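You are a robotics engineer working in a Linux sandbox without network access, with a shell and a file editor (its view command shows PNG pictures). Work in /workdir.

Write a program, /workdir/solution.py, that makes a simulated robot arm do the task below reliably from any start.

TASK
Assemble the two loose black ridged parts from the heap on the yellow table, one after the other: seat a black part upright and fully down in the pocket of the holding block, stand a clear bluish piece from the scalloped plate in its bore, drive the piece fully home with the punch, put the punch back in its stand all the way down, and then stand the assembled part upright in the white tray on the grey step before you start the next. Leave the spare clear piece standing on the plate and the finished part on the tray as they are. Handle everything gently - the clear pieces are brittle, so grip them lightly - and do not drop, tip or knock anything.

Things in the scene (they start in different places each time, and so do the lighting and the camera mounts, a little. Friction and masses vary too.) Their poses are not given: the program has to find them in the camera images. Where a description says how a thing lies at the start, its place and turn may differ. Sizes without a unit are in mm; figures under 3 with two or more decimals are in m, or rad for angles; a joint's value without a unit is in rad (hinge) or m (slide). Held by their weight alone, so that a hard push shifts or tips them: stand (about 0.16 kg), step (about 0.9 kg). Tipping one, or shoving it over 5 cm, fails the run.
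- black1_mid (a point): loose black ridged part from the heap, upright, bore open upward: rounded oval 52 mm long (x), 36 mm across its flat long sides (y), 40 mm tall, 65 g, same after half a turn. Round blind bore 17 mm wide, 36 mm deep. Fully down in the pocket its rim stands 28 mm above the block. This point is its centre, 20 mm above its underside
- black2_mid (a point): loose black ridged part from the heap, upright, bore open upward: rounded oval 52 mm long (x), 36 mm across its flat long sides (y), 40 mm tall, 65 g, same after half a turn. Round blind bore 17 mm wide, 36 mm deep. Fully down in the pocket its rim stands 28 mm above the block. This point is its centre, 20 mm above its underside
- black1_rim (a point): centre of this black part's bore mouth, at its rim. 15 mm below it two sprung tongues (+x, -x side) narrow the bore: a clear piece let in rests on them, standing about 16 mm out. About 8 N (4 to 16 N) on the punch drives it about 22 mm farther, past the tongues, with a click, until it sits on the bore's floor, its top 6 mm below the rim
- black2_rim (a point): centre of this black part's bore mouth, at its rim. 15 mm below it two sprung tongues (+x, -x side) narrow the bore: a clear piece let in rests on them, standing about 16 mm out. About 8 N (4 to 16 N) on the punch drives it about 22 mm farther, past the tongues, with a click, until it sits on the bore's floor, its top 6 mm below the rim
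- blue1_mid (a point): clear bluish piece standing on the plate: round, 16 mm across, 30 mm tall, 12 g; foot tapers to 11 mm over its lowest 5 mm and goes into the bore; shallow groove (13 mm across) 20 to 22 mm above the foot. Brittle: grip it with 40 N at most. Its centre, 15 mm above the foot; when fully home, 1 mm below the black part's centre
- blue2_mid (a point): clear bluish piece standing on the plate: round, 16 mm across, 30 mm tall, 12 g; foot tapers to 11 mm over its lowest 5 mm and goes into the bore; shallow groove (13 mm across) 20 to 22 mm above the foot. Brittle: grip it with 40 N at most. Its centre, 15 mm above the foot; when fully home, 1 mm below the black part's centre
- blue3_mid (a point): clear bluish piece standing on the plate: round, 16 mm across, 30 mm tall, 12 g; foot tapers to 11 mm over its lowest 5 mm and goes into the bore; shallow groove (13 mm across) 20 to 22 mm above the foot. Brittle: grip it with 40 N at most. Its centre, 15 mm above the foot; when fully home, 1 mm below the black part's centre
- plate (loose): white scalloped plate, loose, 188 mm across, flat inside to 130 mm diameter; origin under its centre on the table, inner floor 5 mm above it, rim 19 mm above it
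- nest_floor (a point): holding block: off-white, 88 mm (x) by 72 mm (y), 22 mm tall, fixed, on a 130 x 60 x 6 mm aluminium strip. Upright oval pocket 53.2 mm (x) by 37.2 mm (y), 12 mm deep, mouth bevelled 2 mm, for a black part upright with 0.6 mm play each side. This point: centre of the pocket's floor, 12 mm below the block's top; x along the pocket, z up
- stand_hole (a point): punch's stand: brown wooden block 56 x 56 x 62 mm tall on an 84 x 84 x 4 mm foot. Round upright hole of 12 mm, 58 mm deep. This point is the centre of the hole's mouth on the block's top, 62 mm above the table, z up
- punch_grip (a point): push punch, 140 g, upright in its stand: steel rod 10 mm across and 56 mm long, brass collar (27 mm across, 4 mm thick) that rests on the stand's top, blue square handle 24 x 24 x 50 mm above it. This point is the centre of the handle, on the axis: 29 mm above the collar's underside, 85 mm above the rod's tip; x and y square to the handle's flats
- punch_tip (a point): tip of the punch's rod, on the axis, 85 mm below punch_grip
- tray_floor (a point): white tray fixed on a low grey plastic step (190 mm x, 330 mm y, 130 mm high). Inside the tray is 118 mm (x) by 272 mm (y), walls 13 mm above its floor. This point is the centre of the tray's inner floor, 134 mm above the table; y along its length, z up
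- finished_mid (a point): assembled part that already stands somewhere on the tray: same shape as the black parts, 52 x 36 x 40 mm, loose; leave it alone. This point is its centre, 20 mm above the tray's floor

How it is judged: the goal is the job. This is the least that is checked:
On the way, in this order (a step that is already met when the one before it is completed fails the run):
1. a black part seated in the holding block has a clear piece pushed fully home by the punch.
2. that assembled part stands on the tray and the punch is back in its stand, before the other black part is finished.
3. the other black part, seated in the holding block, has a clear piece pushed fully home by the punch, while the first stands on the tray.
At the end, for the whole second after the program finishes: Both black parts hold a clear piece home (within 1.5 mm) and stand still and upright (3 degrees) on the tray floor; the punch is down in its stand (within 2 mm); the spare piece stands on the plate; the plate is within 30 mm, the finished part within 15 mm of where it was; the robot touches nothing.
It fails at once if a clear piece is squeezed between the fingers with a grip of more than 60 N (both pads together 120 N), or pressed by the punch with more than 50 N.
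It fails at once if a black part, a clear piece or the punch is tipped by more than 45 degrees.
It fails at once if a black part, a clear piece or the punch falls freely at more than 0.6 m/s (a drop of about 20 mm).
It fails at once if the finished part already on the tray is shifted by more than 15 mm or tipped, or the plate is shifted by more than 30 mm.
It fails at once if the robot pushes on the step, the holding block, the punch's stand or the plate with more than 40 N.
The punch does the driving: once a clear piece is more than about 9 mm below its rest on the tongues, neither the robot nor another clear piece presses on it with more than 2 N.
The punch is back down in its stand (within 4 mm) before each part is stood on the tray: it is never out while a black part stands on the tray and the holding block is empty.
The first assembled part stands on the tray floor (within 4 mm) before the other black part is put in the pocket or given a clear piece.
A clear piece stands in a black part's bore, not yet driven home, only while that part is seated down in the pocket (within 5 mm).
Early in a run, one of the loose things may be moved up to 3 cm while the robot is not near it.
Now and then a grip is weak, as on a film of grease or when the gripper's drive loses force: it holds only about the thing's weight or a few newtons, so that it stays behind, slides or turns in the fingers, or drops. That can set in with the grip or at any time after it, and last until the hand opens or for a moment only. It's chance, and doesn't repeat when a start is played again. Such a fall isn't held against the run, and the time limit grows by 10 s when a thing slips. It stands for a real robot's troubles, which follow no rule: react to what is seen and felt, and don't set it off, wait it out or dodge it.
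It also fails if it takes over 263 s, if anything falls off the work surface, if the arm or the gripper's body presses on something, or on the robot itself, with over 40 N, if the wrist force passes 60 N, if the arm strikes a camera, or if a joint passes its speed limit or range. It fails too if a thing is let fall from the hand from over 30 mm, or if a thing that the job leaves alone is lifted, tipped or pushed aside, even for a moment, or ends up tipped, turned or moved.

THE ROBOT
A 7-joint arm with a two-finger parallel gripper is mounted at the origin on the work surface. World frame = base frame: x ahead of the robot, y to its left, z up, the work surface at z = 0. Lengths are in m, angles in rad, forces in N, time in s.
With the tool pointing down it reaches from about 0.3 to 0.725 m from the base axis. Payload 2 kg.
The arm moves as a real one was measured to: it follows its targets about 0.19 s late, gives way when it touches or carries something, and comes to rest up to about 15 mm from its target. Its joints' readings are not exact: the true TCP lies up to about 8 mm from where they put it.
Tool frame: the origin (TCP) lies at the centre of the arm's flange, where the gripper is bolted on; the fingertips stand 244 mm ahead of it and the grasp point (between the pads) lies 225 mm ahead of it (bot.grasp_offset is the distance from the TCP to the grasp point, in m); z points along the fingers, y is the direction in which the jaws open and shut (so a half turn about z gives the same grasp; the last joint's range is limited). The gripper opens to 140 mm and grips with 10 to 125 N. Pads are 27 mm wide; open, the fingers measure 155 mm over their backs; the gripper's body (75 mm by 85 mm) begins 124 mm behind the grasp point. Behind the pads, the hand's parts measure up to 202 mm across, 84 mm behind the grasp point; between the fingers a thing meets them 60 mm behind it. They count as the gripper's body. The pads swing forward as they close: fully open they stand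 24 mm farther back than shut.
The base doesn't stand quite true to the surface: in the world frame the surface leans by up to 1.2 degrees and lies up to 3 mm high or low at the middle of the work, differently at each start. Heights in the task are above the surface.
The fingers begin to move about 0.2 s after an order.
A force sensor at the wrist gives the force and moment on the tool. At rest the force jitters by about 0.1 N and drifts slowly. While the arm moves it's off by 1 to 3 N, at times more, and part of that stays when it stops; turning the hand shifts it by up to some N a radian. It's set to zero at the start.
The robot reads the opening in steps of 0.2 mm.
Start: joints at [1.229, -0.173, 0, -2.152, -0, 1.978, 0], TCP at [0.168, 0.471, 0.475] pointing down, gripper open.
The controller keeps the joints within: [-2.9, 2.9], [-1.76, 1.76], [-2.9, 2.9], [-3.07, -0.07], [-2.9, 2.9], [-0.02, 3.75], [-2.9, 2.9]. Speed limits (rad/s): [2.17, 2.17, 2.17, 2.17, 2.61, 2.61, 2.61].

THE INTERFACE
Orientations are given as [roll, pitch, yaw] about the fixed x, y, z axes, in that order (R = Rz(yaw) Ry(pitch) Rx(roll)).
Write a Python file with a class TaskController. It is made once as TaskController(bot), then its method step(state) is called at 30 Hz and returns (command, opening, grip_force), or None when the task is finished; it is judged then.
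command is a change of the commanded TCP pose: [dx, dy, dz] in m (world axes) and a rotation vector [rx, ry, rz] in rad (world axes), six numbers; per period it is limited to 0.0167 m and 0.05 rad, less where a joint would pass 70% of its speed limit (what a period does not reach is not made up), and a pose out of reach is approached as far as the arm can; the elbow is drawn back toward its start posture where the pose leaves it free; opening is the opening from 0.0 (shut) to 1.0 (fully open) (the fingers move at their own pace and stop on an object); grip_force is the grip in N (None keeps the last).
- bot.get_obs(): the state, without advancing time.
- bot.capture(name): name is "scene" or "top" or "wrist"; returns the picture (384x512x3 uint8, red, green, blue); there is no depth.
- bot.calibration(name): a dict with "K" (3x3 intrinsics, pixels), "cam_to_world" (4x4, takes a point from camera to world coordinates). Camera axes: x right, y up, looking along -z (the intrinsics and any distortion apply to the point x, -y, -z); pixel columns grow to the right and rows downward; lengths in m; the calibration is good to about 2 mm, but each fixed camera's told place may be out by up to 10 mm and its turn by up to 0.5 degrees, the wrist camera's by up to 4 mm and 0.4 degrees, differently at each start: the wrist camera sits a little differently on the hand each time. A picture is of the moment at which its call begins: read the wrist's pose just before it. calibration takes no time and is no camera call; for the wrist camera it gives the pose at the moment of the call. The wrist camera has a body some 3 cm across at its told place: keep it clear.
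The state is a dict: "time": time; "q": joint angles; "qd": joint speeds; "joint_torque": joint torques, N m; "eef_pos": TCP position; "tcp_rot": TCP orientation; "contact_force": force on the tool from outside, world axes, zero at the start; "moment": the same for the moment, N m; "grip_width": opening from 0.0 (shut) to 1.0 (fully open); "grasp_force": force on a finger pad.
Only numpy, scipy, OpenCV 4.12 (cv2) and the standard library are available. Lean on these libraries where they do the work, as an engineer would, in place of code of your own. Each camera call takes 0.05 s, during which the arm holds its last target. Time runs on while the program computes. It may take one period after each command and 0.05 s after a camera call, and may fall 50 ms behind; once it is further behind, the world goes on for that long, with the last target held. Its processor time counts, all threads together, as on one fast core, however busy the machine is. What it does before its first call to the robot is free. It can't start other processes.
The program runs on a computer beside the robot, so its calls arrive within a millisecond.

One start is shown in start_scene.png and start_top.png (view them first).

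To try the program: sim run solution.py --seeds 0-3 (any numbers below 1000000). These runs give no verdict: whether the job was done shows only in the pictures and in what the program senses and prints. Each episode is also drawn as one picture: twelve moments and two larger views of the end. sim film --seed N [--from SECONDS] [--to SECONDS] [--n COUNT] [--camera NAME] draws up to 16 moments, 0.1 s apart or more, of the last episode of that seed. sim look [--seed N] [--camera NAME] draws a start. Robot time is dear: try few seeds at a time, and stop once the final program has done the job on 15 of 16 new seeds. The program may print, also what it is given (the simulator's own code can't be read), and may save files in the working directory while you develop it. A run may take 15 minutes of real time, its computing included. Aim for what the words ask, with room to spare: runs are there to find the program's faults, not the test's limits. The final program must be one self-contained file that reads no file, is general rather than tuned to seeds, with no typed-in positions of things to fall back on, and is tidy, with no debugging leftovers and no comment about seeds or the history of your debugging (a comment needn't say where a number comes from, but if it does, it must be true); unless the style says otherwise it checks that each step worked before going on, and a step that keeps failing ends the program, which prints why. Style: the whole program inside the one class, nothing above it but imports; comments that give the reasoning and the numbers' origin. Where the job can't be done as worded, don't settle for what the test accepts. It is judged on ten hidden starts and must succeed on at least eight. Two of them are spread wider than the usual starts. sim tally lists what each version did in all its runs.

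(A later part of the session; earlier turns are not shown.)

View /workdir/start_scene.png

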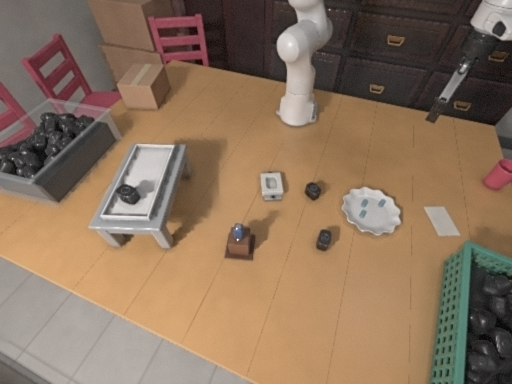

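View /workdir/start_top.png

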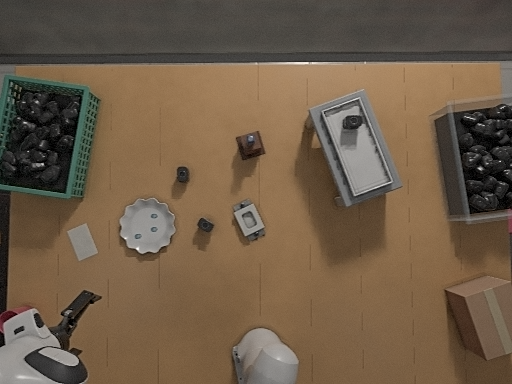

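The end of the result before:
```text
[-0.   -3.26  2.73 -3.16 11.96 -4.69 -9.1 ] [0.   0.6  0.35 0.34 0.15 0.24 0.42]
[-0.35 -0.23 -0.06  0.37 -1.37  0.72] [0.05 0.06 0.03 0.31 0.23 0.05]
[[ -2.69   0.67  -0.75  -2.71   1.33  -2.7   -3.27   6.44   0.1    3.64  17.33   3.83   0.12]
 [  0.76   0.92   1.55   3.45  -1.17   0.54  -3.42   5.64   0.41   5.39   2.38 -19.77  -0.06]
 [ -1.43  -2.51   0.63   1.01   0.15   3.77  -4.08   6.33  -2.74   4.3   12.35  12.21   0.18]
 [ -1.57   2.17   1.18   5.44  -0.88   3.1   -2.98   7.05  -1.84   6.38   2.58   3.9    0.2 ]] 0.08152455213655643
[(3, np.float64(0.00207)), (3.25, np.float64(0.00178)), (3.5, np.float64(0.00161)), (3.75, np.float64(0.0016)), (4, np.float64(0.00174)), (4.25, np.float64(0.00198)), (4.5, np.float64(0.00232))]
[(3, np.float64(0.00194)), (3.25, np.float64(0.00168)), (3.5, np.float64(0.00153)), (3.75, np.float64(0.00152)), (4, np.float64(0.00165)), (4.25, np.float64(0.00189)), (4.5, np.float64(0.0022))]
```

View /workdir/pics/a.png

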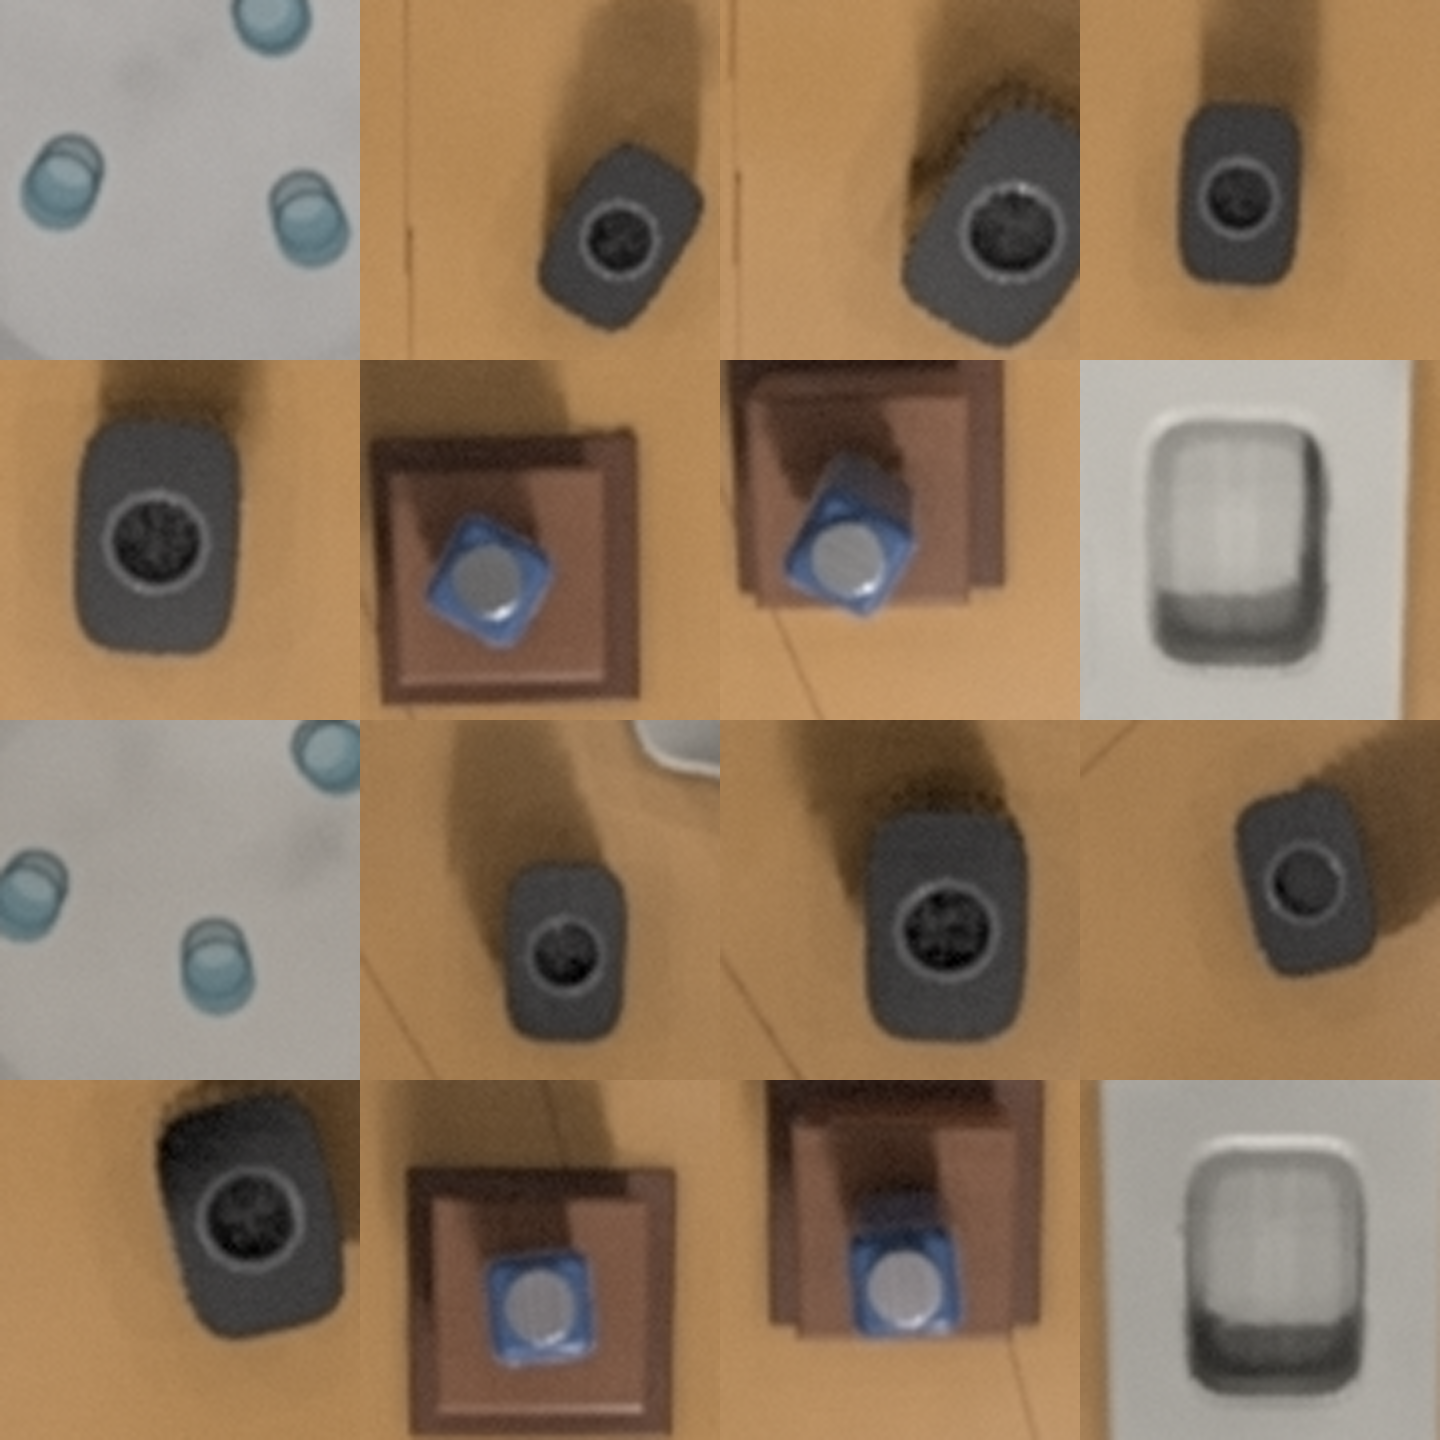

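```bash
cd /workdir; cat > solution.py <<'E'
import itertools
from types import SimpleNamespace

import cv2
import numpy as np
from scipy import ndimage
from scipy.optimize import least_squares
from scipy.spatial.transform import Rotation


class TaskController:
    """Assembles two black parts with a clear piece each and stands them on the tray."""

    class Retry(Exception):
        """A step did not work, but looking again and repeating it may."""

    class Stop(Exception):
        """The job cannot go on."""

    DT = 1 / 30

    # Arm: Franka Panda link table (modified DH); it reproduces the reported TCP pose.
    DH_A = (0, 0, 0, 0.0825, -0.0825, 0, 0.088)
    DH_D = (0.333, 0, 0.316, 0, 0.384, 0, 0.107)
    DH_ALPHA = np.array([0, -1, 1, 1, -1, 1, 1]) * np.pi / 2
    # True joint angle minus its reading, from a bundle adjustment of wrist pictures.
    JOINT_OFFSET = np.array([0, -3.3, 2.7, -3.2, 12.0, -4.7, -9.1]) * 1e-3
    # The arm's own springs, dampers and dry friction, fitted to logged joint torques.
    K_JOINT = np.array([40, 30, 50, 25, 35, 25, 10.0])
    K_TOOL = np.array([400, 400, 400, 15, 15, 15.0])
    D_JOINT = np.array([4, 6, 5, 5, 3, 2, 1.0])
    D_TOOL = np.array([37, 37, 37, 2, 2, 2.0])
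    FRICTION = np.array([0.85, 1.1, 0.82, 0.75, 0.8, 0.65, 0.32])
    TORQUE_BIAS = np.array([0, -0.55, 0, 0.55, 0, 0.1, 0])
    # Servo constants, tuned on an offline model of the arm with the figures above.
    M_TOOL = np.array([6.3, 6.3, 6.3, 0.065, 0.065, 0.065])
    BREAKAWAY_ERROR = np.array([3.5, 1, 3.5, 1, 3.5, 4.5, 5]) * 1e-3

    # Hand and things, from the task's description.
    TIP = 0.244
    STROKE = 0.14
    PART_H, PIECE_H, BLOCK_H, POCKET = 0.040, 0.030, 0.022, 0.012
    PLATE_FLOOR, STAND_H, TRAY_H = 0.005, 0.062, 0.134
    ROD, PUNCH_H = 0.056, 0.110
    PIECE_OUT, PIECE_HOME = 0.016, -0.006
    # Marks the description does not give, measured in wrist pictures.
    RING_R, CAP_R = 0.0100, 0.0090

    # Edge kinds for the outline fitter: which side of the edge is the brighter one.
    BRIGHT_INSIDE, DARK_INSIDE, BRIGHT_LINE = -1, 1, 0

    def __init__(self, bot):
        self.bot = bot
        self.job = None
        self.opening, self.grip_force = 1.0, 20.0
        self.level = np.eye(3)
        self.table = np.zeros(3)
        self.heights = {}
        self.held = None

    def step(self, state):
        self.state = state
        self.hand, self.jacobian = self.kinematics(state["q"] + self.JOINT_OFFSET)
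        if self.job is None:
            self.start_servo()
            self.job = self.run()
        self.force_log = self.force_log[-5:] + [np.array(state["contact_force"])]
        try:
            next(self.job)
        except StopIteration:
            return None
        except self.Stop as why:
            self.say(f"stopping: {why}")
            return None
        return self.servo(), self.opening, self.grip_force

    def say(self, text):
        print(f"[{self.state['time']:6.1f} s] {text}")

    # ------------------------------------------------------------------ geometry

    @staticmethod
    def turn(vector):
        return cv2.Rodrigues(np.asarray(vector, float))[0]

    @staticmethod
    def turn_between(a, b):
        return Rotation.from_matrix(a @ b.T).as_rotvec()

    @staticmethod
    def nearest_angle(angle, wanted, period):
        return wanted + (angle - wanted + period / 2) % period - period / 2

    @staticmethod
    def bearing(point):
        return np.arctan2(point[1], point[0])

    def kinematics(self, q):
        pose, axes, origins = np.eye(4), [], []
        for angle, a, d, alpha in zip(q, self.DH_A, self.DH_D, self.DH_ALPHA):
            c, s, ca, sa = np.cos(angle), np.sin(angle), np.cos(alpha), np.sin(alpha)
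            pose = pose @ [[c, -s, 0, a], [s * ca, c * ca, -sa, -sa * d],
                           [s * sa, c * sa, ca, ca * d], [0, 0, 0, 1]]
            axes.append(pose[:3, 2])
            origins.append(pose[:3, 3])
        axes = np.array(axes)
        return pose, np.vstack([np.cross(axes, pose[:3, 3] - origins).T, axes.T])

    @property
    def up(self):
        return self.level[:, 2]

    @property
    def tips(self):
        return self.hand[:3, 3] + self.TIP * self.hand[:3, 2]

    @property
    def width(self):
        return self.state["grip_width"] * self.STROKE

    def upright(self, yaw):
        return self.level @ self.turn([0, 0, yaw])

    def hand_rotation(self, yaw):
        return self.upright(yaw) * [1, -1, -1]

    def on_table(self, xy, height=0.0):
        return np.array([xy[0], xy[1], self.table @ [1, xy[0] - 0.5, xy[1]] + height])

    def height(self, point):
        return point[2] - self.on_table(point)[2]

    def note_height(self, name, point, height):
        """Refit the table's plane with one more point of known height above it."""
        self.heights[name] = (point[0] - 0.5, point[1], point[2] - height)
        x, y, z = np.array(list(self.heights.values())).T
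        rows = np.vstack([np.c_[np.ones_like(x), x, y] / 0.0007, np.diag([1 / 0.003, 1 / 0.012, 1 / 0.012])])
        self.table = np.linalg.lstsq(rows, np.r_[z / 0.0007, 0, 0, 0], rcond=None)[0]
        self.level = self.turn([self.table[2], -self.table[1], 0])

    # ------------------------------------------------------------------ servo

    def start_servo(self):
        self.goal, self.yaw = self.tips, self.bearing(self.hand[:3, 0])
        self.goal_log = [(self.hand[:3, 3], self.hand[:3, :3])] * 6
        self.sent = (np.array(self.state["eef_pos"]), Rotation.from_euler("xyz", self.state["tcp_rot"]).as_matrix())
        self.goal_speed, self.elbow_speed = np.zeros(6), np.zeros(7)
        self.torque_bias = self.TORQUE_BIAS.copy()
        self.goal_level = self.hand[:3, :3] @ self.hand_rotation(self.yaw).T
        self.force_log, self.force_zero = [], np.zeros(3)

    def servo(self):
        jac, qd, log = self.jacobian, self.state["qd"], self.goal_log
        inverse = np.linalg.pinv(jac)

        def difference(a, b):
            return np.r_[a[0] - b[0], self.turn_between(a[1], b[1])]

        self.goal_level = self.turn(0.1 * self.turn_between(self.level, self.goal_level)) @ self.goal_level
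        rotation = self.goal_level @ self.turn([0, 0, self.yaw]) * [1, -1, -1]
        position = self.goal - self.TIP * rotation[:, 2]
        log[:] = [(position, rotation)] + log[:5]
        speed = difference(log[0], log[1]) / self.DT
        acceleration, self.goal_speed = (speed - self.goal_speed) / self.DT, speed

        actual = (self.hand[:3, 3], self.hand[:3, :3])
        error = 0.4 * difference(log[3], actual) + 0.6 * difference(log[4], actual)
        error += 0.055 * (difference(log[3], log[5]) / (2 * self.DT) - jac @ qd)
        joint_error, joint_speed = inverse @ error, inverse @ speed
        self.elbow_speed += 0.3 * (qd - inverse @ jac @ qd - self.elbow_speed)

        sliding = np.tanh((joint_speed + 1.2 * self.elbow_speed) / 0.003 + joint_error / self.BREAKAWAY_ERROR)
        self.torque_bias += 0.14 * self.FRICTION * np.tanh(joint_error / 0.0005) * self.DT
        self.torque_bias = self.TORQUE_BIAS + np.clip(self.torque_bias - self.TORQUE_BIAS, -self.FRICTION, self.FRICTION)
        torque = (self.D_JOINT * joint_speed + 0.2 * inverse @ acceleration
                  + jac.T @ (self.D_TOOL * speed + self.M_TOOL * acceleration)
                  + 0.9 * self.FRICTION * sliding + self.torque_bias)
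        stiffness = np.diag(self.K_JOINT) + jac.T @ (self.K_TOOL[:, None] * jac)
        lead = jac @ (np.linalg.solve(stiffness, torque) - self.JOINT_OFFSET) + 0.85 * error

        command = difference((position + lead[:3], self.turn(lead[3:]) @ rotation), self.sent)
        command /= max(1, np.linalg.norm(command[:3]) / 0.016, np.linalg.norm(command[3:]) / 0.048,
                       np.abs(inverse @ command).max() / 0.044)
        self.sent = (self.sent[0] + command[:3], self.turn(command[3:]) @ self.sent[1])
        return command

    # ------------------------------------------------------------------ motion

    def wait(self, seconds):
        for _ in range(round(seconds / self.DT)):
            yield

    def follow(self, waypoints, speed=0.3, acceleration=0.8):
        """Minimum-jerk moves of the fingertips through (point, yaw) waypoints, with rounded corners."""
        origin = last = np.r_[self.goal, self.yaw]
        legs, start, end = [], 0.0, 0.0
        for point, yaw in waypoints:
            change, last = np.r_[point, yaw] - last, np.r_[point, yaw]
            length = np.linalg.norm(change[:3])
            if length < 1e-4 and abs(change[3]) < 1e-3:
                continue
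            swing = abs(change[3] - self.bearing(last) + self.bearing(last - change))
            duration = max(1.875 * length / speed, np.sqrt(5.8 * length / acceleration), 1.875 * swing / 1.1,
                           1.875 * abs(change[3]) / 1.2, 0.35)
            start = max(start, end - 0.3 * duration)
            legs.append((start, duration, change))
            end = start + duration
            start = end - 0.3 * duration
        for time in np.arange(1, np.ceil(end / self.DT) + 1) * self.DT:
            now = origin.copy()
            for start, duration, change in legs:
                u = min(max((time - start) / duration, 0), 1)
                now += u ** 3 * (10 - 15 * u + 6 * u * u) * change
            self.goal, self.yaw = now[:3], now[3]
            yield
            self.check_grip()

    def move(self, point, yaw=None, **limits):
        yield from self.follow([(point, self.yaw if yaw is None else yaw)], **limits)

    def settle(self, tolerance=0.001, patience=0.8):
        yield from self.wait(0.2)
        for _ in range(round(patience / self.DT)):
            still = np.linalg.norm((self.jacobian @ self.state["qd"])[:3]) < 0.004
            if still and np.linalg.norm(self.tips - self.goal) < tolerance:
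                return
            yield

    def obstacles(self):
        """(centre, radius, height) of everything the hand may have to pass over."""
        things = [(self.plate, 0.095, 0.035), (self.block.point, 0.07, self.BLOCK_H),
                  (self.block.point, 0.03, self.block_load), (self.hole, 0.045, self.STAND_H)]
        if not (self.held and self.held.name == "punch"):
            things.append((self.hole, 0.02, self.STAND_H + self.PUNCH_H - self.ROD))
        things += [(part, 0.03, self.PART_H) for part in self.loose_parts]
        things += [(part, 0.035, self.TRAY_H + self.PART_H) for part in self.tray_parts]
        for along, across in itertools.product(np.linspace(-0.13, 0.13, 5), (-0.06, 0.06)):
            things.append((self.tray.point + self.upright(self.tray.yaw) @ [along, across, 0], 0.055, 0.147))
        return things

    def travel(self, point, yaw):
        """Go to a point, passing as low over the things on the way as is safe."""
        a, b = self.goal[:2], point[:2]
        hang = self.held.hang if self.held else 0.0
        half_open = self.opening * self.STROKE / 2
        cruise = max(self.height(self.goal), self.height(point))
        for centre, radius, top in self.obstacles():
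            u = np.clip((centre[:2] - a) @ (b - a) / max((b - a) @ (b - a), 1e-9), 0, 1)
            gap = np.linalg.norm(a + u * (b - a) - centre[:2]) - radius
            if gap < half_open + 0.03:
                cruise = max(cruise, top + hang + 0.012)
            elif gap < half_open + 0.06:
                cruise = max(cruise, top - 0.04)
        limits = dict(speed=0.25, acceleration=0.5) if self.held else {}
        yield from self.follow([(self.on_table(a, cruise), self.yaw), (self.on_table(b, cruise), yaw), (point, yaw)],
                               **limits)

    def zero_force(self):
        yield from self.wait(0.2)
        self.force_zero = np.mean(self.force_log, axis=0)

    @property
    def force(self):
        return np.mean(self.force_log[-3:], axis=0) - self.force_zero

    def slide(self, distance, limit, speed=0.02, give=0.002):
        """Move along the table's normal, giving way sideways, until pushed back by `limit` N. True if stopped."""
        sense, gone, pace = np.sign(distance), 0.0, 0.0
        while gone < abs(distance):
            force = self.force
            if -sense * force @ self.up > limit:
                return True
            side = force - (force @ self.up) * self.up
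            size = np.linalg.norm(side)
            pace = min(speed, pace + 0.15 * self.DT, np.sqrt(0.3 * (abs(distance) - gone)) + 0.002)
            gone += pace * self.DT
            drift = side / max(size, 1e-6) * min(give * max(size - 1.2, 0), 0.008)
            self.goal = self.goal + (sense * pace * self.up + drift) * self.DT
            yield
            self.check_grip()
        return False

    def relax(self):
        """Take the goal back to where the hand is, so that it stops pressing."""
        yield from self.move(self.goal + ((self.tips - self.goal) @ self.up) * self.up)

    # ------------------------------------------------------------------ fingers

    def set_opening(self, width):
        self.opening = width / self.STROKE

    def await_opening(self):
        for _ in range(60):
            if abs(self.width - self.opening * self.STROKE) < 0.001:
                return
            yield

    def grip(self, name, top, width, length, force):
        """Close on a thing whose top centre is `top`, and remember where it sits in the hand."""
        self.grip_force = force
        self.set_opening(width + 0.001)
        yield from self.wait(0.25)
        self.opening = 0.0
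        widths = []
        for _ in range(60):
            yield
            widths.append(self.width)
            if len(widths) > 10 and np.ptp(widths[-6:]) < 0.0003:
                break
        if abs(self.width - width) > 0.003:
            raise self.Retry(f"the fingers closed to {self.width * 1e3:.1f} mm, not on the {name}")
        rotation = self.hand[:3, :3]
        offset = rotation.T @ (top - self.tips) * [1, 0, 1]
        axis = -rotation.T @ self.up * [1, 0, 1]
        self.held = SimpleNamespace(name=name, width=self.width, length=length, top=offset, axis=axis,
                                    foot=offset + length * axis, hang=offset[2] + length)

    def check_grip(self):
        if self.held and self.width < self.held.width - 0.004:
            name, self.held = self.held.name, None
            raise self.Retry(f"the {name} slipped out of the fingers")

    def release(self, gap=0.012):
        self.set_opening(self.held.width + gap)
        self.held = None
        yield from self.await_opening()

    def tips_for(self, foot, yaw):
        """Where the fingertips must be for the held thing's foot to be at `foot`."""
        return foot - self.hand_rotation(yaw) @ self.held.foot

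    @property
    def foot(self):
        return self.tips + self.hand[:3, :3] @ self.held.foot

    # ------------------------------------------------------------------ pictures

    def snap(self, name="wrist"):
        state, told = self.bot.get_obs(), self.bot.calibration(name)
        image = self.bot.capture(name).astype(np.float32)
        view = SimpleNamespace(image=image, K=np.array(told["K"]), pose=np.array(told["cam_to_world"]),
                               width=state["grip_width"] * self.STROKE)
        if name == "wrist":
            view.told_mount = np.linalg.inv(self.kinematics(state["q"])[0]) @ view.pose
            view.hand = self.kinematics(state["q"] + self.JOINT_OFFSET)[0]
            view.grey = cv2.cvtColor(image, cv2.COLOR_RGB2GRAY)
            view.light = cv2.GaussianBlur(255 * (view.grey / 255) ** 2.2, (0, 0), 0.7)
            view.blue = cv2.GaussianBlur(image[..., 2] - image[..., 0], (0, 0), 0.7)
        return view

    def look(self):
        view = self.snap()
        view.pose = view.hand @ self.mount
        hidden = np.zeros(view.grey.shape, np.uint8)
        half, tip = view.width / 2, self.pad_tip(view.width)
        boxes = [((-0.013, 0.013), (half, half + 0.008), (tip, tip - 0.07)),
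                 ((-0.022, 0.02), (half + 0.002, half + 0.06), (tip - 0.06, tip - 0.15)),
                 ((-0.02, 0.02), (0, 0.06), (0.11, 0.09))]
        for (xs, ys, zs), side in itertools.product(boxes, (1, -1)):
            corners = np.array(list(itertools.product(xs, side * np.array(ys), zs)))
            cv2.fillConvexPoly(hidden, cv2.convexHull(self.project(view.K, self.mount, corners).astype(np.int32)), 1)
        view.free = 1 - cv2.dilate(hidden, np.ones((5, 5), np.uint8))
        return view

    @staticmethod
    def project(K, pose, points):
        local = (points - pose[:3, 3]) @ pose[:3, :3] * [1, -1, -1]
        return local[..., :2] / local[..., 2:] * K.diagonal()[:2] + K[:2, 2]

    @staticmethod
    def sample(image, pixels):
        pixels = pixels.astype(np.float32)
        return cv2.remap(image, pixels[..., 0], pixels[..., 1], cv2.INTER_CUBIC)

    def plan_view(self, view, centre, half, pitch):
        """Pixels and world points of a level square grid about `centre`; columns run along x, rows along y."""
        xs, ys = (np.arange(-h, h + pitch / 2, pitch) for h in np.broadcast_to(half, 2))
        x, y = np.meshgrid(xs, ys)
        points = centre + np.dstack([x, y]) @ self.level[:, :2].T
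        return self.project(view.K, view.pose, points), points

    # ------------------------------------------------------------------ outline fitting

    @staticmethod
    def line(a, b, count, outward):
        return np.linspace(a, b, count), np.tile(np.array(outward, float), (count, 1))

    @staticmethod
    def circle(radius, z=0.0, count=32):
        angle = np.arange(count) * 2 * np.pi / count
        outward = np.c_[np.cos(angle), np.sin(angle), np.zeros(count)]
        return radius * outward + [0, 0, z], outward

    def rectangle(self, a, b, count, z=0.0, inset=0.004):
        sides = [self.line((inset - a, s * b, z), (a - inset, s * b, z), count, (0, s, 0)) for s in (1, -1)]
        sides += [self.line((s * a, inset - b, z), (s * a, b - inset, z), count, (s, 0, 0)) for s in (1, -1)]
        return tuple(np.vstack(column) for column in zip(*sides))

    @staticmethod
    def oval(count=48):
        """The black part's top: a superellipse of power 4 matches its pictures."""
        angle = (np.arange(count) + 0.5) * 2 * np.pi / count
        ray = np.c_[np.cos(angle), np.sin(angle)]
        half = np.array([0.026, 0.018])
        points = ray / (((ray / half) ** 4).sum(1) ** 0.25)[:, None]
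        outward = points ** 3 / half ** 4
        outward /= np.linalg.norm(outward, axis=1)[:, None]
        return np.c_[points, np.zeros(count)], np.c_[outward, np.zeros(count)]

    def find_edges(self, image, pixels, normals, kind, reach):
        """The strongest edge or line of the given kind within `reach` pixels along each normal."""
        steps = np.arange(-reach - 2.5, reach + 2.6, 0.5)
        profile = self.sample(image, pixels[:, None] + steps[:, None] * normals[:, None])
        if kind == self.BRIGHT_LINE:
            response = profile[:, 4:-4] - np.maximum(profile[:, :-8], profile[:, 8:])
            shape = 2 * profile[:, 4:-4] - profile[:, 1:-7] - profile[:, 7:-1]
        else:
            response = shape = kind * (profile[:, 5:-3] - profile[:, 3:-5])
        rows, best = np.arange(len(pixels)), shape[:, 1:-1].argmax(1) + 1
        a, b, c = (shape[rows, best + i] for i in (-1, 0, 1))
        offset = steps[best + 4] + 0.25 * np.clip((a - c) / np.minimum(a - 2 * b + c, -1e-6), -2, 2)
        contrast = response[rows, best] / (np.abs(profile[rows, best + 4]) + 3)
        return pixels + offset[:, None] * normals, np.clip(contrast / 0.1, 0, 1)

    def fit(self, curves, guess, spread, reaches):
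        """Fit parameters so that curves lie on a picture's edges; returns them and the share of points that do."""
        x = np.array(guess, float)
        for reach in reaches:
            found = []
            for image, kind, place in curves:
                pixels = place(x)
                normals = place(x, 1e-4) - pixels
                normals /= np.linalg.norm(normals, axis=1)[:, None]
                found.append((place, normals, *self.find_edges(image, pixels, normals, kind, reach)))

            def misses(x):
                return np.concatenate([((place(x) - edge) * normals).sum(1) for place, normals, edge, _ in found])

            weights = np.concatenate([weight for *_, weight in found])
            x = least_squares(lambda x: np.r_[misses(x) * weights, 0.3 * (x - guess) / spread], x, x_scale=spread,
                              loss="soft_l1" if reach > 3 else "cauchy", f_scale=0.4, max_nfev=8).x
        return x, np.mean((np.abs(misses(x)) < 0.8) & (weights > 0.4))

    def fit_thing(self, outline, views, point, yaw, spread=(0.01, 0.01, 0.005, 0.1), reaches=(4, 2.5, 1.5)):
        """Fit an upright thing's (x, y, z, yaw). `outline(eye)` gives its curves as seen from `eye`, in its frame."""
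        curves, rotation = [], self.upright(yaw)
        for view in views:
            for channel, kind, points, outward in outline((view.pose[:3, 3] - point) @ rotation):
                pixels = self.project(view.K, view.pose, point + points @ rotation.T)
                seen = self.sample(view.free, pixels[None])[0] > 0 if len(points) else []
                if np.sum(seen) < 2:
                    continue

                def place(x, grow=0.0, view=view, points=points[seen], outward=outward[seen]):
                    return self.project(view.K, view.pose, x[:3] + (points + grow * outward) @ self.upright(x[3]).T)

                curves.append((getattr(view, channel), kind, place))
        if not curves:
            return SimpleNamespace(point=point, yaw=yaw, quality=0.0)
        x, quality = self.fit(curves, np.r_[point, yaw], np.array(spread), reaches)
        return SimpleNamespace(point=x[:3], yaw=x[3], quality=quality)

    def best_yaw(self, view, channel, kind, curve, point, period):
        """Try turns of a curve about `point` and return the one that lies best on the picture's edges."""
        points, outward = curve
        yaws = np.arange(0, period, 0.05)
        rotations = np.array([self.upright(yaw).T for yaw in yaws])
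        inner, outer = (self.project(view.K, view.pose, point + (points + d * outward) @ rotations)
                        for d in (-0.0015, 0.0015))
        image = getattr(view, channel)
        step = kind * (self.sample(image, outer) - self.sample(image, inner)) * self.sample(view.free, outer)
        return yaws[np.clip(step, -25, 25).sum(1).argmax()]

    # ------------------------------------------------------------------ the things' looks

    def block_outline(self, eye):
        return [("light", self.BRIGHT_INSIDE, *self.rectangle(0.0441, 0.0361, 16))]

    def part_outline(self, eye):
        points, outward = self.oval()
        # Where the ridged wall shows, the top's edge is black on black.
        clear = ((eye - points) * outward).sum(1) < 0
        return [("light", self.BRIGHT_LINE, *self.circle(self.RING_R)),
                ("light", self.DARK_INSIDE, points[clear], outward[clear])]

    def piece_outline(self, eye):
        top, outward = self.circle(0.008)
        # The silhouette is the top's edge on the far side, and where the foot's taper begins on the near side.
        near = ((eye - top) * outward).sum(1) > 0
        return [("light", self.DARK_INSIDE, top - np.outer(near, [0, 0, self.PIECE_H - 0.005]), outward)]

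    def punch_outline(self, eye):
        points, outward = self.rectangle(0.012, 0.012, 8, inset=0.003)
        return [("light", self.BRIGHT_INSIDE, *self.circle(self.CAP_R)),
                ("blue", self.BRIGHT_INSIDE, points, outward)]

    def hole_outline(self, eye):
        return [("light", self.DARK_INSIDE, *self.circle(0.006))]

    def peaks(self, view, score, pixels, points, least):
        """Local maxima of a plan-view score, clear of the hand, best first."""
        score = score * self.sample(view.free, pixels)
        found = np.argwhere((score == ndimage.maximum_filter(score, 15)) & (score > least))
        return [points[r, c] for r, c in sorted(found, key=lambda rc: -score[rc[0], rc[1]])]

    def match_round(self, image, radii, shades):
        """Normalised correlation with concentric discs (radii in grid steps), at every grid point."""
        size = int(radii[-1])
        distance = np.hypot(*np.mgrid[-size:size + 1, -size:size + 1])
        template = cv2.GaussianBlur(np.float32(shades)[np.searchsorted(radii[:-1], distance)], (0, 0), 0.8)
        return np.pad(cv2.matchTemplate(image, template, cv2.TM_CCOEFF_NORMED), size)

    def spot_parts(self, view, near, radius):
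        pixels, points = self.plan_view(view, near, radius + 0.013, 0.001)
        grey = self.sample(view.grey, pixels)
        score = self.match_round(grey, (8.7, 11, 13), (40, 110, 65))
        return self.peaks(view, score * (cv2.blur(grey, (25, 25)) < 110), pixels, points, 0.5)

    def spot_blue(self, view, near, radius, size, least):
        pixels, points = self.plan_view(view, near, radius + 0.015, 0.001)
        blue = self.sample(view.blue, pixels)
        score = cv2.blur(blue, (size, size)) - cv2.medianBlur(np.uint8(np.clip(blue + 128, 0, 255)), 3 * size + 2) + 128
        return self.peaks(view, score * (cv2.blur(blue, (size, size)) > -10), pixels, points, least)

    def see_part(self, view, near, radius):
        for point in sorted(self.spot_parts(view, near, radius), key=lambda p: np.linalg.norm(p - near)):
            yaw = self.best_yaw(view, "grey", self.DARK_INSIDE, self.oval(), point, np.pi)
            part = self.fit_thing(self.part_outline, [view], point, yaw)
            if part.quality > 0.6:
                return part
        raise self.Retry("no upright black part in sight")

    def see_pieces(self, view, near, radius):
        pieces = []
        for middle in self.spot_blue(view, near - 0.012 * self.up, radius, 11, 8)[:6]:
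            piece = self.fit_thing(self.piece_outline, [view], middle + 0.012 * self.up, 0.0,
                                   spread=(0.01, 0.01, 0.001, 1e-4))
            if piece.quality > 0.6:
                pieces.append(piece)
        if not pieces:
            raise self.Retry("no standing clear piece in sight")
        return pieces

    def see_punch(self, view, near, radius):
        for point in self.spot_blue(view, near, radius, 23, 15)[:2]:
            yaw = self.best_yaw(view, "blue", self.BRIGHT_INSIDE, self.rectangle(0.012, 0.012, 8, inset=0.001),
                                point, np.pi / 2)
            punch = self.fit_thing(self.punch_outline, [view], point, yaw, spread=(0.01, 0.01, 0.002, 0.1))
            if punch.quality > 0.5:
                return punch
        raise self.Retry("the punch's handle is not in sight")

    def see_block(self, view):
        pixels, points = self.plan_view(view, self.block.point, 0.1, 0.001)
        image = self.sample(view.image, pixels)
        white = image.min(2) > 0.75 * np.percentile(image.min(2)[70:130, 70:130], 80)
        blob = self.likeliest(self.blobs(white & (image[..., 2] > 0.8 * image[..., 0]), points, 31), 0.088, 0.072,
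                              "holding block")
        return self.fit_thing(self.block_outline, [view], self.block.point * [0, 0, 1] + blob.point * [1, 1, 0],
                              self.block.yaw, reaches=(10, 5, 2.5, 1.5))

    # ------------------------------------------------------------------ the top camera

    def blobs(self, mask, points, opening):
        """Bounding rectangles of a plan-view mask's patches, holes filled and thin bits removed."""
        disc = cv2.getStructuringElement(cv2.MORPH_ELLIPSE, (opening, opening))
        mask = cv2.morphologyEx(np.uint8(ndimage.binary_fill_holes(mask)), cv2.MORPH_OPEN, disc)
        pitch, found = np.linalg.norm(points[0, 1] - points[0, 0]), []
        for contour in cv2.findContours(mask, cv2.RETR_EXTERNAL, cv2.CHAIN_APPROX_SIMPLE)[0]:
            (column, row), (a, b), angle = cv2.minAreaRect(contour)
            found.append(SimpleNamespace(point=points[0, 0] + self.level @ [column * pitch, row * pitch, 0],
                                         length=(max(a, b) + 1) * pitch, width=(min(a, b) + 1) * pitch,
                                         yaw=np.radians(angle + 90 * (a < b)), contour=contour))
        return found

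    @staticmethod
    def misfit(blob, length, width):
        return abs(np.log(blob.length / length)) + abs(np.log(blob.width / width))

    def likeliest(self, blobs, length, width, name):
        blob = min(blobs, key=lambda b: self.misfit(b, length, width), default=None)
        if blob is None or self.misfit(blob, length, width) > 0.8:
            raise self.Stop(f"cannot find the {name}")
        return blob

    def table_map(self, view, height):
        """Colour classes of the arm's reach at one height, relative to the table's own colour."""
        pixels, points = self.plan_view(view, self.on_table((0.52, 0), height), (0.33, 0.68), 0.002)
        red, green, blue = cv2.split(cv2.GaussianBlur(self.sample(view.image, pixels), (0, 0), 1))
        total = red + green + blue + 10
        warmth, hue = (red - blue) / total, (green - blue) / np.maximum(red - blue, 1)
        wood = warmth > 0.12
        shade, warmth, hue = (a / np.median(a[wood]) for a in (total, warmth, hue))
        return SimpleNamespace(points=points, shade=shade, warmth=warmth, hue=hue,
                               wood=(warmth > 0.75) & (abs(hue - 1) < 0.2))

    def islands(self, chart, mask, opening):
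        """Patches of a mask that lie within reach and have mostly bare table around them."""
        found = []
        for blob in self.blobs(mask, chart.points, opening):
            inside = cv2.drawContours(np.zeros(mask.shape, np.uint8), [blob.contour], 0, 1, -1)
            distance = cv2.distanceTransform(1 - inside, cv2.DIST_L2, 3)
            if chart.wood[(distance > 4) & (distance < 10)].mean() > 0.5 and blob.point[0] > 0.25:
                found.append(blob)
        return found

    def survey(self):
        view = self.snap("top")
        chart = self.table_map(view, 0.02)
        grey = chart.warmth < 0.45
        self.plate = self.likeliest(self.blobs(grey & (chart.shade > 0.65), chart.points, 31), 0.186, 0.186, "plate").point
        self.block = self.likeliest(self.islands(chart, grey, 21), 0.128, 0.075, "holding block")
        self.block_load = self.BLOCK_H
        stand = self.likeliest(self.islands(chart, (chart.hue < 0.78) & (chart.shade < 0.9), 7), 0.08, 0.078, "stand")
        self.hole = self.on_table(stand.point, self.STAND_H)
        dark = [blob for blob in self.islands(chart, (chart.warmth < 0.85) & (chart.shade < 0.62), 7)
                if min(np.linalg.norm(blob.point - other.point) for other in (stand, self.block)) > 0.07]
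        if len(dark) < 2:
            raise self.Stop("cannot find two loose black parts")
        dark.sort(key=lambda blob: self.misfit(blob, 0.052, 0.038))
        self.loose_parts = [self.on_table(blob.point, self.PART_H) for blob in dark[:2]]
        self.top_shift = np.zeros(3)
        self.survey_tray(view)

    def survey_tray(self, view):
        chart = self.table_map(view, 0.13)
        step = self.likeliest(self.blobs((chart.warmth < 0.45) & (chart.shade > 0.6), chart.points, 41),
                              0.33, 0.19, "step")
        self.tray = SimpleNamespace(point=self.on_table(step.point + self.top_shift, self.TRAY_H), yaw=step.yaw)
        chart = self.table_map(view, self.TRAY_H + self.PART_H / 2)
        local = np.abs((chart.points - step.point) @ self.upright(step.yaw))
        floor = (local[..., 0] < 0.136) & (local[..., 1] < 0.06)
        dark = floor & (chart.shade < 0.42 * np.median(chart.shade[floor]))
        self.tray_parts = [blob.point + self.top_shift for blob in self.blobs(dark, chart.points, 11)]

    # ------------------------------------------------------------------ calibration

    def pad_tip(self, width):
        return self.TIP - 0.1 * (0.9988 - np.sqrt(1 - (width / 0.2 - 0.049) ** 2))

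    def calibrate_wrist(self):
        """Find where the camera sits on the hand from the pads' outlines at three openings."""
        views = []
        for width in (0.14, 0.09, 0.045):
            self.set_opening(width)
            yield from self.await_opening()
            yield from self.wait(0.15)
            views.append(self.snap())

        def mount(x):
            pose = views[0].told_mount.copy()
            pose[:3, 3] += x[:3]
            pose[:3, :3] = self.turn(x[3:]) @ pose[:3, :3]
            return pose

        curves = []
        for view, s in itertools.product(views, (1, -1)):
            near, far, z = -0.01305, 0.01247, self.pad_tip(view.width) + 0.0004 - 0.01 * view.width
            inner = s * (view.width + 0.0007) / 2
            outer = inner + s * 0.00674
            edges = [self.line((near + 0.002, inner, z), (far - 0.002, inner, z), 14, (0, -s, 0)),
                     self.line((near, inner + s * 0.0015, z), (near, outer - s * 0.0015, z), 5, (-1, 0, 0)),
                     self.line((near, outer, z - 0.004), (near, outer, z - 0.04), 12, (-1, s * view.width / 0.1, 0)),
                     self.line((far, inner, z - 0.004), (far, inner, z - 0.035), 12, (1, -s * 0.16 / view.width, 0))]
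            points = np.vstack([e[0] for e in edges])
            along = np.vstack([np.tile(e[0][-1] - e[0][0], (len(e[0]), 1)) for e in edges])
            outward = np.vstack([e[1] for e in edges])
            a, b, c = (self.project(view.K, view.told_mount, points + 1e-3 * d) for d in (0, along, outward))
            normals = (b - a)[:, ::-1] * [1, -1]
            normals *= np.sign(((c - a) * normals).sum(1))[:, None] / np.linalg.norm(normals, axis=1)[:, None]

            def place(x, grow=0.0, view=view, points=points, normals=normals):
                return self.project(view.K, mount(x), points) + grow * normals

            curves.append((view.light, self.DARK_INSIDE, place))
        x, quality = self.fit(curves, np.zeros(6), np.array([0.002] * 3 + [0.0015, 0.001, 0.003]), (10, 6, 3, 2, 1.5))
        self.say(f"camera {np.round(x * 1e3, 2)} q {quality:.2f}")
        if quality < 0.5:
            raise self.Stop("cannot see the fingers well enough to calibrate the wrist camera")
        self.mount = mount(x)

    # ------------------------------------------------------------------ looking at things

    def view_from_above(self, point, yaw, clearance=0.06):
        """Put the camera straight over a point, where the fingers hide nothing around it."""
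        aside = self.hand_rotation(yaw) @ [-self.mount[0, 3], 0, 0]
        yield from self.travel(point + aside + clearance * self.up, yaw)
        yield from self.settle(0.003)
        return self.look()

    def view_between_fingers(self, point, yaw, clearance=0.016):
        yield from self.travel(point + clearance * self.up, yaw)
        yield from self.await_opening()
        yield from self.settle()
        return self.look()

    def close_look(self, name, outline, thing, first, yaw):
        """Hover over a thing and fix its place, height included, from this view and the first together."""
        second = yield from self.view_between_fingers(thing.point, yaw)
        spread = (0.01, 0.01, 0.01, 0.1)
        thing = self.fit_thing(outline, [first, second], thing.point, thing.yaw, spread, (5, 3, 2, 1.5))
        self.say(f"{name} {np.round(thing.point * 1e3, 1)} h {self.height(thing.point) * 1e3:.1f} yaw {thing.yaw:.3f} q {thing.quality:.2f}")
        if thing.quality < 0.6:
            raise self.Retry(f"two views of the {name} disagree")
        return thing

    def find_block(self):
        self.set_opening(0.09)
        yaw = self.nearest_angle(self.block.yaw, self.bearing(self.block.point), np.pi)
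        seen_from_top = self.block.point
        first = yield from self.view_from_above(self.block.point, yaw)
        self.block = self.see_block(first)
        self.block = yield from self.close_look("holding block", self.block_outline, self.block, first, yaw)
        self.block.yaw = self.nearest_angle(self.block.yaw, yaw, np.pi)
        self.note_height("block", self.block.point, self.BLOCK_H)
        self.top_shift = (self.block.point - seen_from_top) * [1, 1, 0]
        self.plate, self.hole = self.plate + self.top_shift, self.hole + self.top_shift
        self.loose_parts = [part + self.top_shift for part in self.loose_parts]

    def find_part(self, near, radius=0.055):
        self.set_opening(0.054)
        first = yield from self.view_from_above(near, self.look_yaw(near))
        part = self.see_part(first, near, radius)
        yaw = self.nearest_angle(part.yaw, self.bearing(part.point), np.pi)
        part = yield from self.close_look("black part", self.part_outline, part, first, yaw)
        part.yaw = self.nearest_angle(part.yaw, yaw, np.pi)
        return part

    def look_yaw(self, point):
        """Camera outward of the fingers for far things, so that the arm need not reach beyond them."""
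        return self.bearing(point) + (1.3 if np.linalg.norm(point[:2]) > 0.66 else 0.0)

    def find_punch(self):
        self.set_opening(0.042)
        near = self.hole + (self.PUNCH_H - self.ROD) * self.up
        first = yield from self.view_from_above(near, self.look_yaw(near), 0.035)
        punch = self.see_punch(first, near, 0.055)
        yaw = self.nearest_angle(punch.yaw, self.bearing(near) + 0.5, np.pi / 2)
        self.hole = punch.point - (self.PUNCH_H - self.ROD) * self.up
        punch = yield from self.close_look("punch", self.punch_outline, punch, first, yaw)
        punch.yaw = self.nearest_angle(punch.yaw, yaw, np.pi / 2)
        self.hole = punch.point - (self.PUNCH_H - self.ROD) * self.up
        return punch

    # ------------------------------------------------------------------ the job

    def take(self, name, top, yaw, depth, width, length, force):
        """Lower the open fingers `depth` over a thing's top and grip it."""
        yield from self.move(top + 0.008 * self.up, yaw)
        yield from self.settle(0.0007, 0.4)
        yield from self.zero_force()
        if (yield from self.slide(-0.008 - depth, 5, speed=0.04, give=0)):
            raise self.Retry(f"the fingers met something beside the {name}")
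        yield from self.settle(0.0007, 0.4)
        yield from self.grip(name, top, width, length, force)
        self.look()

    def lift(self, distance):
        yield from self.zero_force()
        if (yield from self.slide(distance, 12, speed=0.04)):
            raise self.Retry(f"the {self.held.name} is caught")

    def hover(self, foot, yaw):
        yield from self.travel(self.tips_for(foot + 0.012 * self.up, yaw), yaw)
        yield from self.move(self.tips_for(foot + 0.005 * self.up, yaw))
        yield from self.settle(0.0005)
        self.look()
        yield from self.zero_force()

    def seat_part(self):
        part = yield from self.find_part(self.loose_parts[0])
        self.loose_parts[0] = part.point
        self.note_height(f"part {len(self.loose_parts)}", part.point, self.PART_H)
        by_plate = np.linalg.norm(part.point[:2] - self.plate[:2]) < 0.15
        yield from self.take("black part", part.point, part.yaw, 0.017 if by_plate else 0.023, 0.036, self.PART_H, 50)
        self.loose_parts.pop(0)
        yield from self.lift(0.01)
        yield from self.hover(self.block.point, self.block.yaw)
        yield from self.slide(-0.03, 6, speed=0.015)
        depth = (self.block.point - self.foot) @ self.up
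        self.say(f"part in by {depth * 1e3:.1f} off {np.round((self.foot - self.block.point) * 1e3, 1)}")
        self.look()
        yield from self.relax()
        yield from self.release()
        self.block_load = self.BLOCK_H - self.POCKET + self.PART_H
        rim = self.block.point + (self.PART_H - self.POCKET) * self.up
        self.set_opening(0.054)
        yield from self.move(rim + 0.016 * self.up)
        yield from self.settle()
        self.seated = self.fit_thing(self.part_outline, [self.look()], rim, self.block.yaw, (0.003, 0.003, 0.0005, 0.03))
        self.say(f"seated off {np.round((self.seated.point - rim) * 1e3, 1)} q {self.seated.quality:.2f}")

    def load_piece(self):
        self.set_opening(0.03)
        near = self.on_table(self.plate, self.PLATE_FLOOR + self.PIECE_H)
        first = yield from self.view_from_above(near, self.bearing(near), 0.07)
        pieces = self.see_pieces(first, near, 0.09)
        self.survey_tray(self.snap("top"))

        def merit(choice):
            piece, yaw = choice
            gaps = [np.linalg.norm(np.maximum(np.abs((other.point - piece.point) @ self.upright(yaw))[:2]
                                              - [0.0135, 0.0225], 0)) for other in pieces if other is not piece]
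            return min(gaps + [0.025]) - 0.003 * abs(yaw - self.bearing(near)) - 0.02 * np.linalg.norm(piece.point - self.block.point)

        piece, yaw = max(itertools.product(pieces, self.bearing(near) + np.linspace(-1.5, 1.5, 13)), key=merit)
        self.say(f"{len(pieces)} pieces, {len(self.tray_parts)} on the tray")
        piece = yield from self.close_look("clear piece", self.piece_outline, piece, first, yaw)
        self.note_height("plate", piece.point, self.PLATE_FLOOR + self.PIECE_H)
        yield from self.take("clear piece", piece.point, yaw, 0.013, 0.016, self.PIECE_H, 20)
        yield from self.lift(0.01)
        yield from self.hover(self.seated.point, self.block.yaw)
        yield from self.slide(-0.021, 2.5, speed=0.012)
        depth = (self.seated.point - self.foot) @ self.up
        self.say(f"piece in by {depth * 1e3:.1f} off {np.round((self.foot - self.seated.point) * 1e3, 1)}")
        self.look()
        yield from self.relax()
        yield from self.release()
        self.block_load += self.PIECE_OUT
        self.set_opening(0.04)
        yield from self.move(self.seated.point + 0.032 * self.up)
        yield from self.settle()
        self.look()

    def drive_piece(self):
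        punch = yield from self.find_punch()
        self.note_height("stand", self.hole, self.STAND_H)
        yield from self.take("punch", punch.point, punch.yaw, 0.046, 0.024, self.PUNCH_H, 80)
        yield from self.lift(self.ROD + 0.008)
        rim = self.seated.point
        yield from self.hover(rim + self.PIECE_OUT * self.up, self.nearest_angle(punch.yaw, self.block.yaw, 1e-3))
        yield from self.slide(-0.06, 24, speed=0.015, give=0.001)
        self.say(f"punch at {np.round((self.foot - rim) * 1e3, 1)}")
        self.look()
        yield from self.relax()
        self.block_load -= self.PIECE_OUT
        yield from self.lift(0.018)
        yield from self.travel(self.tips_for(self.hole + 0.012 * self.up, punch.yaw) + self.hand_rotation(punch.yaw) @ [0.03, 0, 0], punch.yaw)
        yield from self.settle()
        hole = self.fit_thing(self.hole_outline, [self.look()], self.hole, 0, (0.003, 0.003, 0.0003, 1e-4))
        self.say(f"hole off {np.round((hole.point - self.hole) * 1e3, 1)} q {hole.quality:.2f}")
        yield from self.hover(self.hole, punch.yaw)
        yield from self.slide(-0.075, 4, speed=0.02)
        depth = (self.hole - self.foot) @ self.up
        self.say(f"punch in by {depth * 1e3:.1f} off {np.round((self.foot - self.hole) * 1e3, 1)}")
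        if depth < 0.05:
            raise self.Stop("not in")
        yield from self.relax()
        yield from self.release(0.016)
        yield from self.move(self.goal + 0.062 * self.up)
        self.look()

    def tray_spot(self):
        """The reachable spot with most room, leaving room for the part still to come."""
        rotation = self.upright(self.tray.yaw)
        local = np.array(list(itertools.product(np.linspace(-0.098, 0.098, 29), (-0.016, 0, 0.016), (0,))))
        spots = self.tray.point + local @ rotation.T
        room = np.minimum(0.03 - 0.3 * np.abs(local[:, 1]), 0.12 - np.abs(local[:, 0]))
        room = np.minimum(room, 0.76 - np.linalg.norm(spots[:, :2], axis=1))
        for part in self.tray_parts:
            room = np.minimum(room, np.linalg.norm((spots - part)[:, :2], axis=1) - 0.058)
        if self.loose_parts:
            between = np.abs(local[:, None, 0] - local[None, :, 0]) - 0.054
            room = np.minimum(room, np.minimum(between, room[None]).max(1))
        best = (room - 0.01 * np.linalg.norm(spots - self.block.point, axis=1)).argmax()
        if room[best] < 0.003:
            raise self.Stop("no room on the tray")
        return spots[best]

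    def deliver(self):
        self.set_opening(0.054)
        view = yield from self.view_between_fingers(self.seated.point, self.block.yaw)
        part = self.fit_thing(self.part_outline, [view], self.seated.point, self.seated.yaw, (0.003, 0.003, 0.0005, 0.03))
        self.say(f"assembled off {np.round((part.point - self.seated.point) * 1e3, 1)} q {part.quality:.2f}")
        yield from self.take("black part", part.point, part.yaw, 0.023, 0.036, self.PART_H, 50)
        self.block_load = self.BLOCK_H
        yield from self.lift(0.02)
        spot = self.tray_spot()
        yaw = self.nearest_angle(self.tray.yaw, self.bearing(spot) + 0.5, np.pi)
        yield from self.hover(spot + 0.004 * self.up, yaw)
        yield from self.slide(-0.025, 3, speed=0.015)
        self.say(f"on tray at {np.round((self.foot - spot) * 1e3, 1)}")
        yield from self.relax()
        yield from self.release()
        self.tray_parts.append(spot)
        yield from self.move(self.goal + 0.045 * self.up)
        self.look()

    def run(self):
        try:
            self.survey()
            yield from self.calibrate_wrist()
            yield from self.find_block()
            self.loose_parts.sort(key=lambda part: np.linalg.norm(part - self.block.point))
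            for _ in range(2):
                yield from self.seat_part()
                yield from self.load_piece()
                yield from self.drive_piece()
                yield from self.deliver()
        except self.Retry as why:
            raise self.Stop(why)
        self.say("done")
E
cat > dev/off.py <<'E'
import pickle,glob,sys,time
sys.path.insert(0,'/workdir');sys.path.insert(0,'/workdir/dev')
import numpy as np,cv2
from solution import TaskController as TC
from types import SimpleNamespace as NS
np.set_printoptions(precision=2,suppress=True,linewidth=170)
class Bot:
    def load(s,sh): s.sh=sh
    def get_obs(s): return s.sh[1]
    def calibration(s,n): return s.sh[2]
    def capture(s,n): return s.sh[3]
def calibrated(osh):
    b=Bot();c=TC(b);c.state=osh[0][1];it=iter(osh);orig=c.snap
    def snap(n='wrist'): b.load(next(it));return orig(n)
    c.snap=snap
    for _ in c.calibrate_wrist(): pass
    del c.snap
    return c,b
def overlay(c,v,outline,th,k=4,h=40):
    R=c.upright(th.yaw);u0=c.project(v.K,v.pose,th.point).astype(int).clip(h,[511-h,383-h]);im=v.image.astype(np.uint8).copy();im[v.free==0,1]//=2
    o=cv2.resize(im[u0[1]-h:u0[1]+h,u0[0]-h:u0[0]+h,::-1],None,fx=k,fy=k,interpolation=cv2.INTER_CUBIC)
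    for ch,kind,P,n in outline((v.pose[:3,3]-th.point)@R):
        for p in c.project(v.K,v.pose,th.point+P@R.T): cv2.circle(o,tuple(((p-u0+h+.5)*k).astype(int).tolist()),1,(0,255,0),-1)
    return o
def sheet(ims,fn,n=5):
    while len(ims)%n: ims=ims+[ims[0]*0]
    cv2.imwrite(fn,np.vstack([np.hstack(ims[i:i+n]) for i in range(0,len(ims),n)]))
if __name__=='__main__':
    for k in range(12):
        d=pickle.load(open(f'data/s0_{k}.pkl','rb'));b=Bot();b.load(('',d['st'],d['top'][1],d['top'][0]));c=TC(b);t=time.time();c.survey()
        print(k,c.plate[:2],c.block.point[:2],c.hole[:2],[p[:2] for p in c.loose_parts],c.tray.point[:2],[p[:2] for p in c.tray_parts],c.tray_spot(),round(time.time()-t,2))
    ims=[]
    for f in sorted(glob.glob('data/e[x2]_*')):
        log,shots=pickle.load(open(f,'rb'));S={s[0]:s for s in shots}
        c,b=calibrated([S[k] for k in('open1.00','open0.70','open0.40')]);b.load(S['top']);c.survey()
        def V(t): b.load(S[t]);return c.look()
        def two(nm,ol,th,tag,h=40):
            a,bb=V(tag+'_hi'),V(tag+'_lo');t=time.time();t2=c.fit_thing(ol,[a,bb],th.point,th.yaw,(.01,.01,.01,.1),(5,3,2,1.5));t=time.time()-t
            print(nm,th.point*1e3,round(th.quality,2),'->',t2.point*1e3,round(t2.yaw-th.yaw,3),round(t2.quality,2),'h %.1f'%(c.height(t2.point)*1e3),round(t,2),[(c.fit_thing(ol,[v],t2.point,t2.yaw,(.01,.01,.03,.1),(2,1.5)).point-t2.point)[2].round(4) for v in(a,bb)])
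            ims.extend([overlay(c,a,ol,t2,4*40//h,h),overlay(c,bb,ol,t2,4*40//h,h)]);return t2
        t=two('block',c.block_outline,c.see_block(V('nest_hi')),'nest',80);c.note_height('b',t.point,.022)
        for tag in('black','black2'):
            if tag+'_hi' not in S: continue
            v=V(tag+'_hi');near=min(c.loose_parts,key=lambda p:np.linalg.norm((p-v.pose[:3,3])[:2]))
            t=two('black',c.part_outline,c.see_part(v,near,.055),tag);c.note_height(tag,t.point,.04)
        for p in c.see_pieces(V('plate_hi'),c.on_table(c.plate,.035),.09): t=two('piece',c.piece_outline,p,'plate',20)
        two('punch',c.punch_outline,c.see_punch(V('stand_hi'),c.hole+[0,0,.054],.055),'stand',20)
    sheet(ims[-28:],'pics/a.png',6)
E
python3 dev/off.py
```

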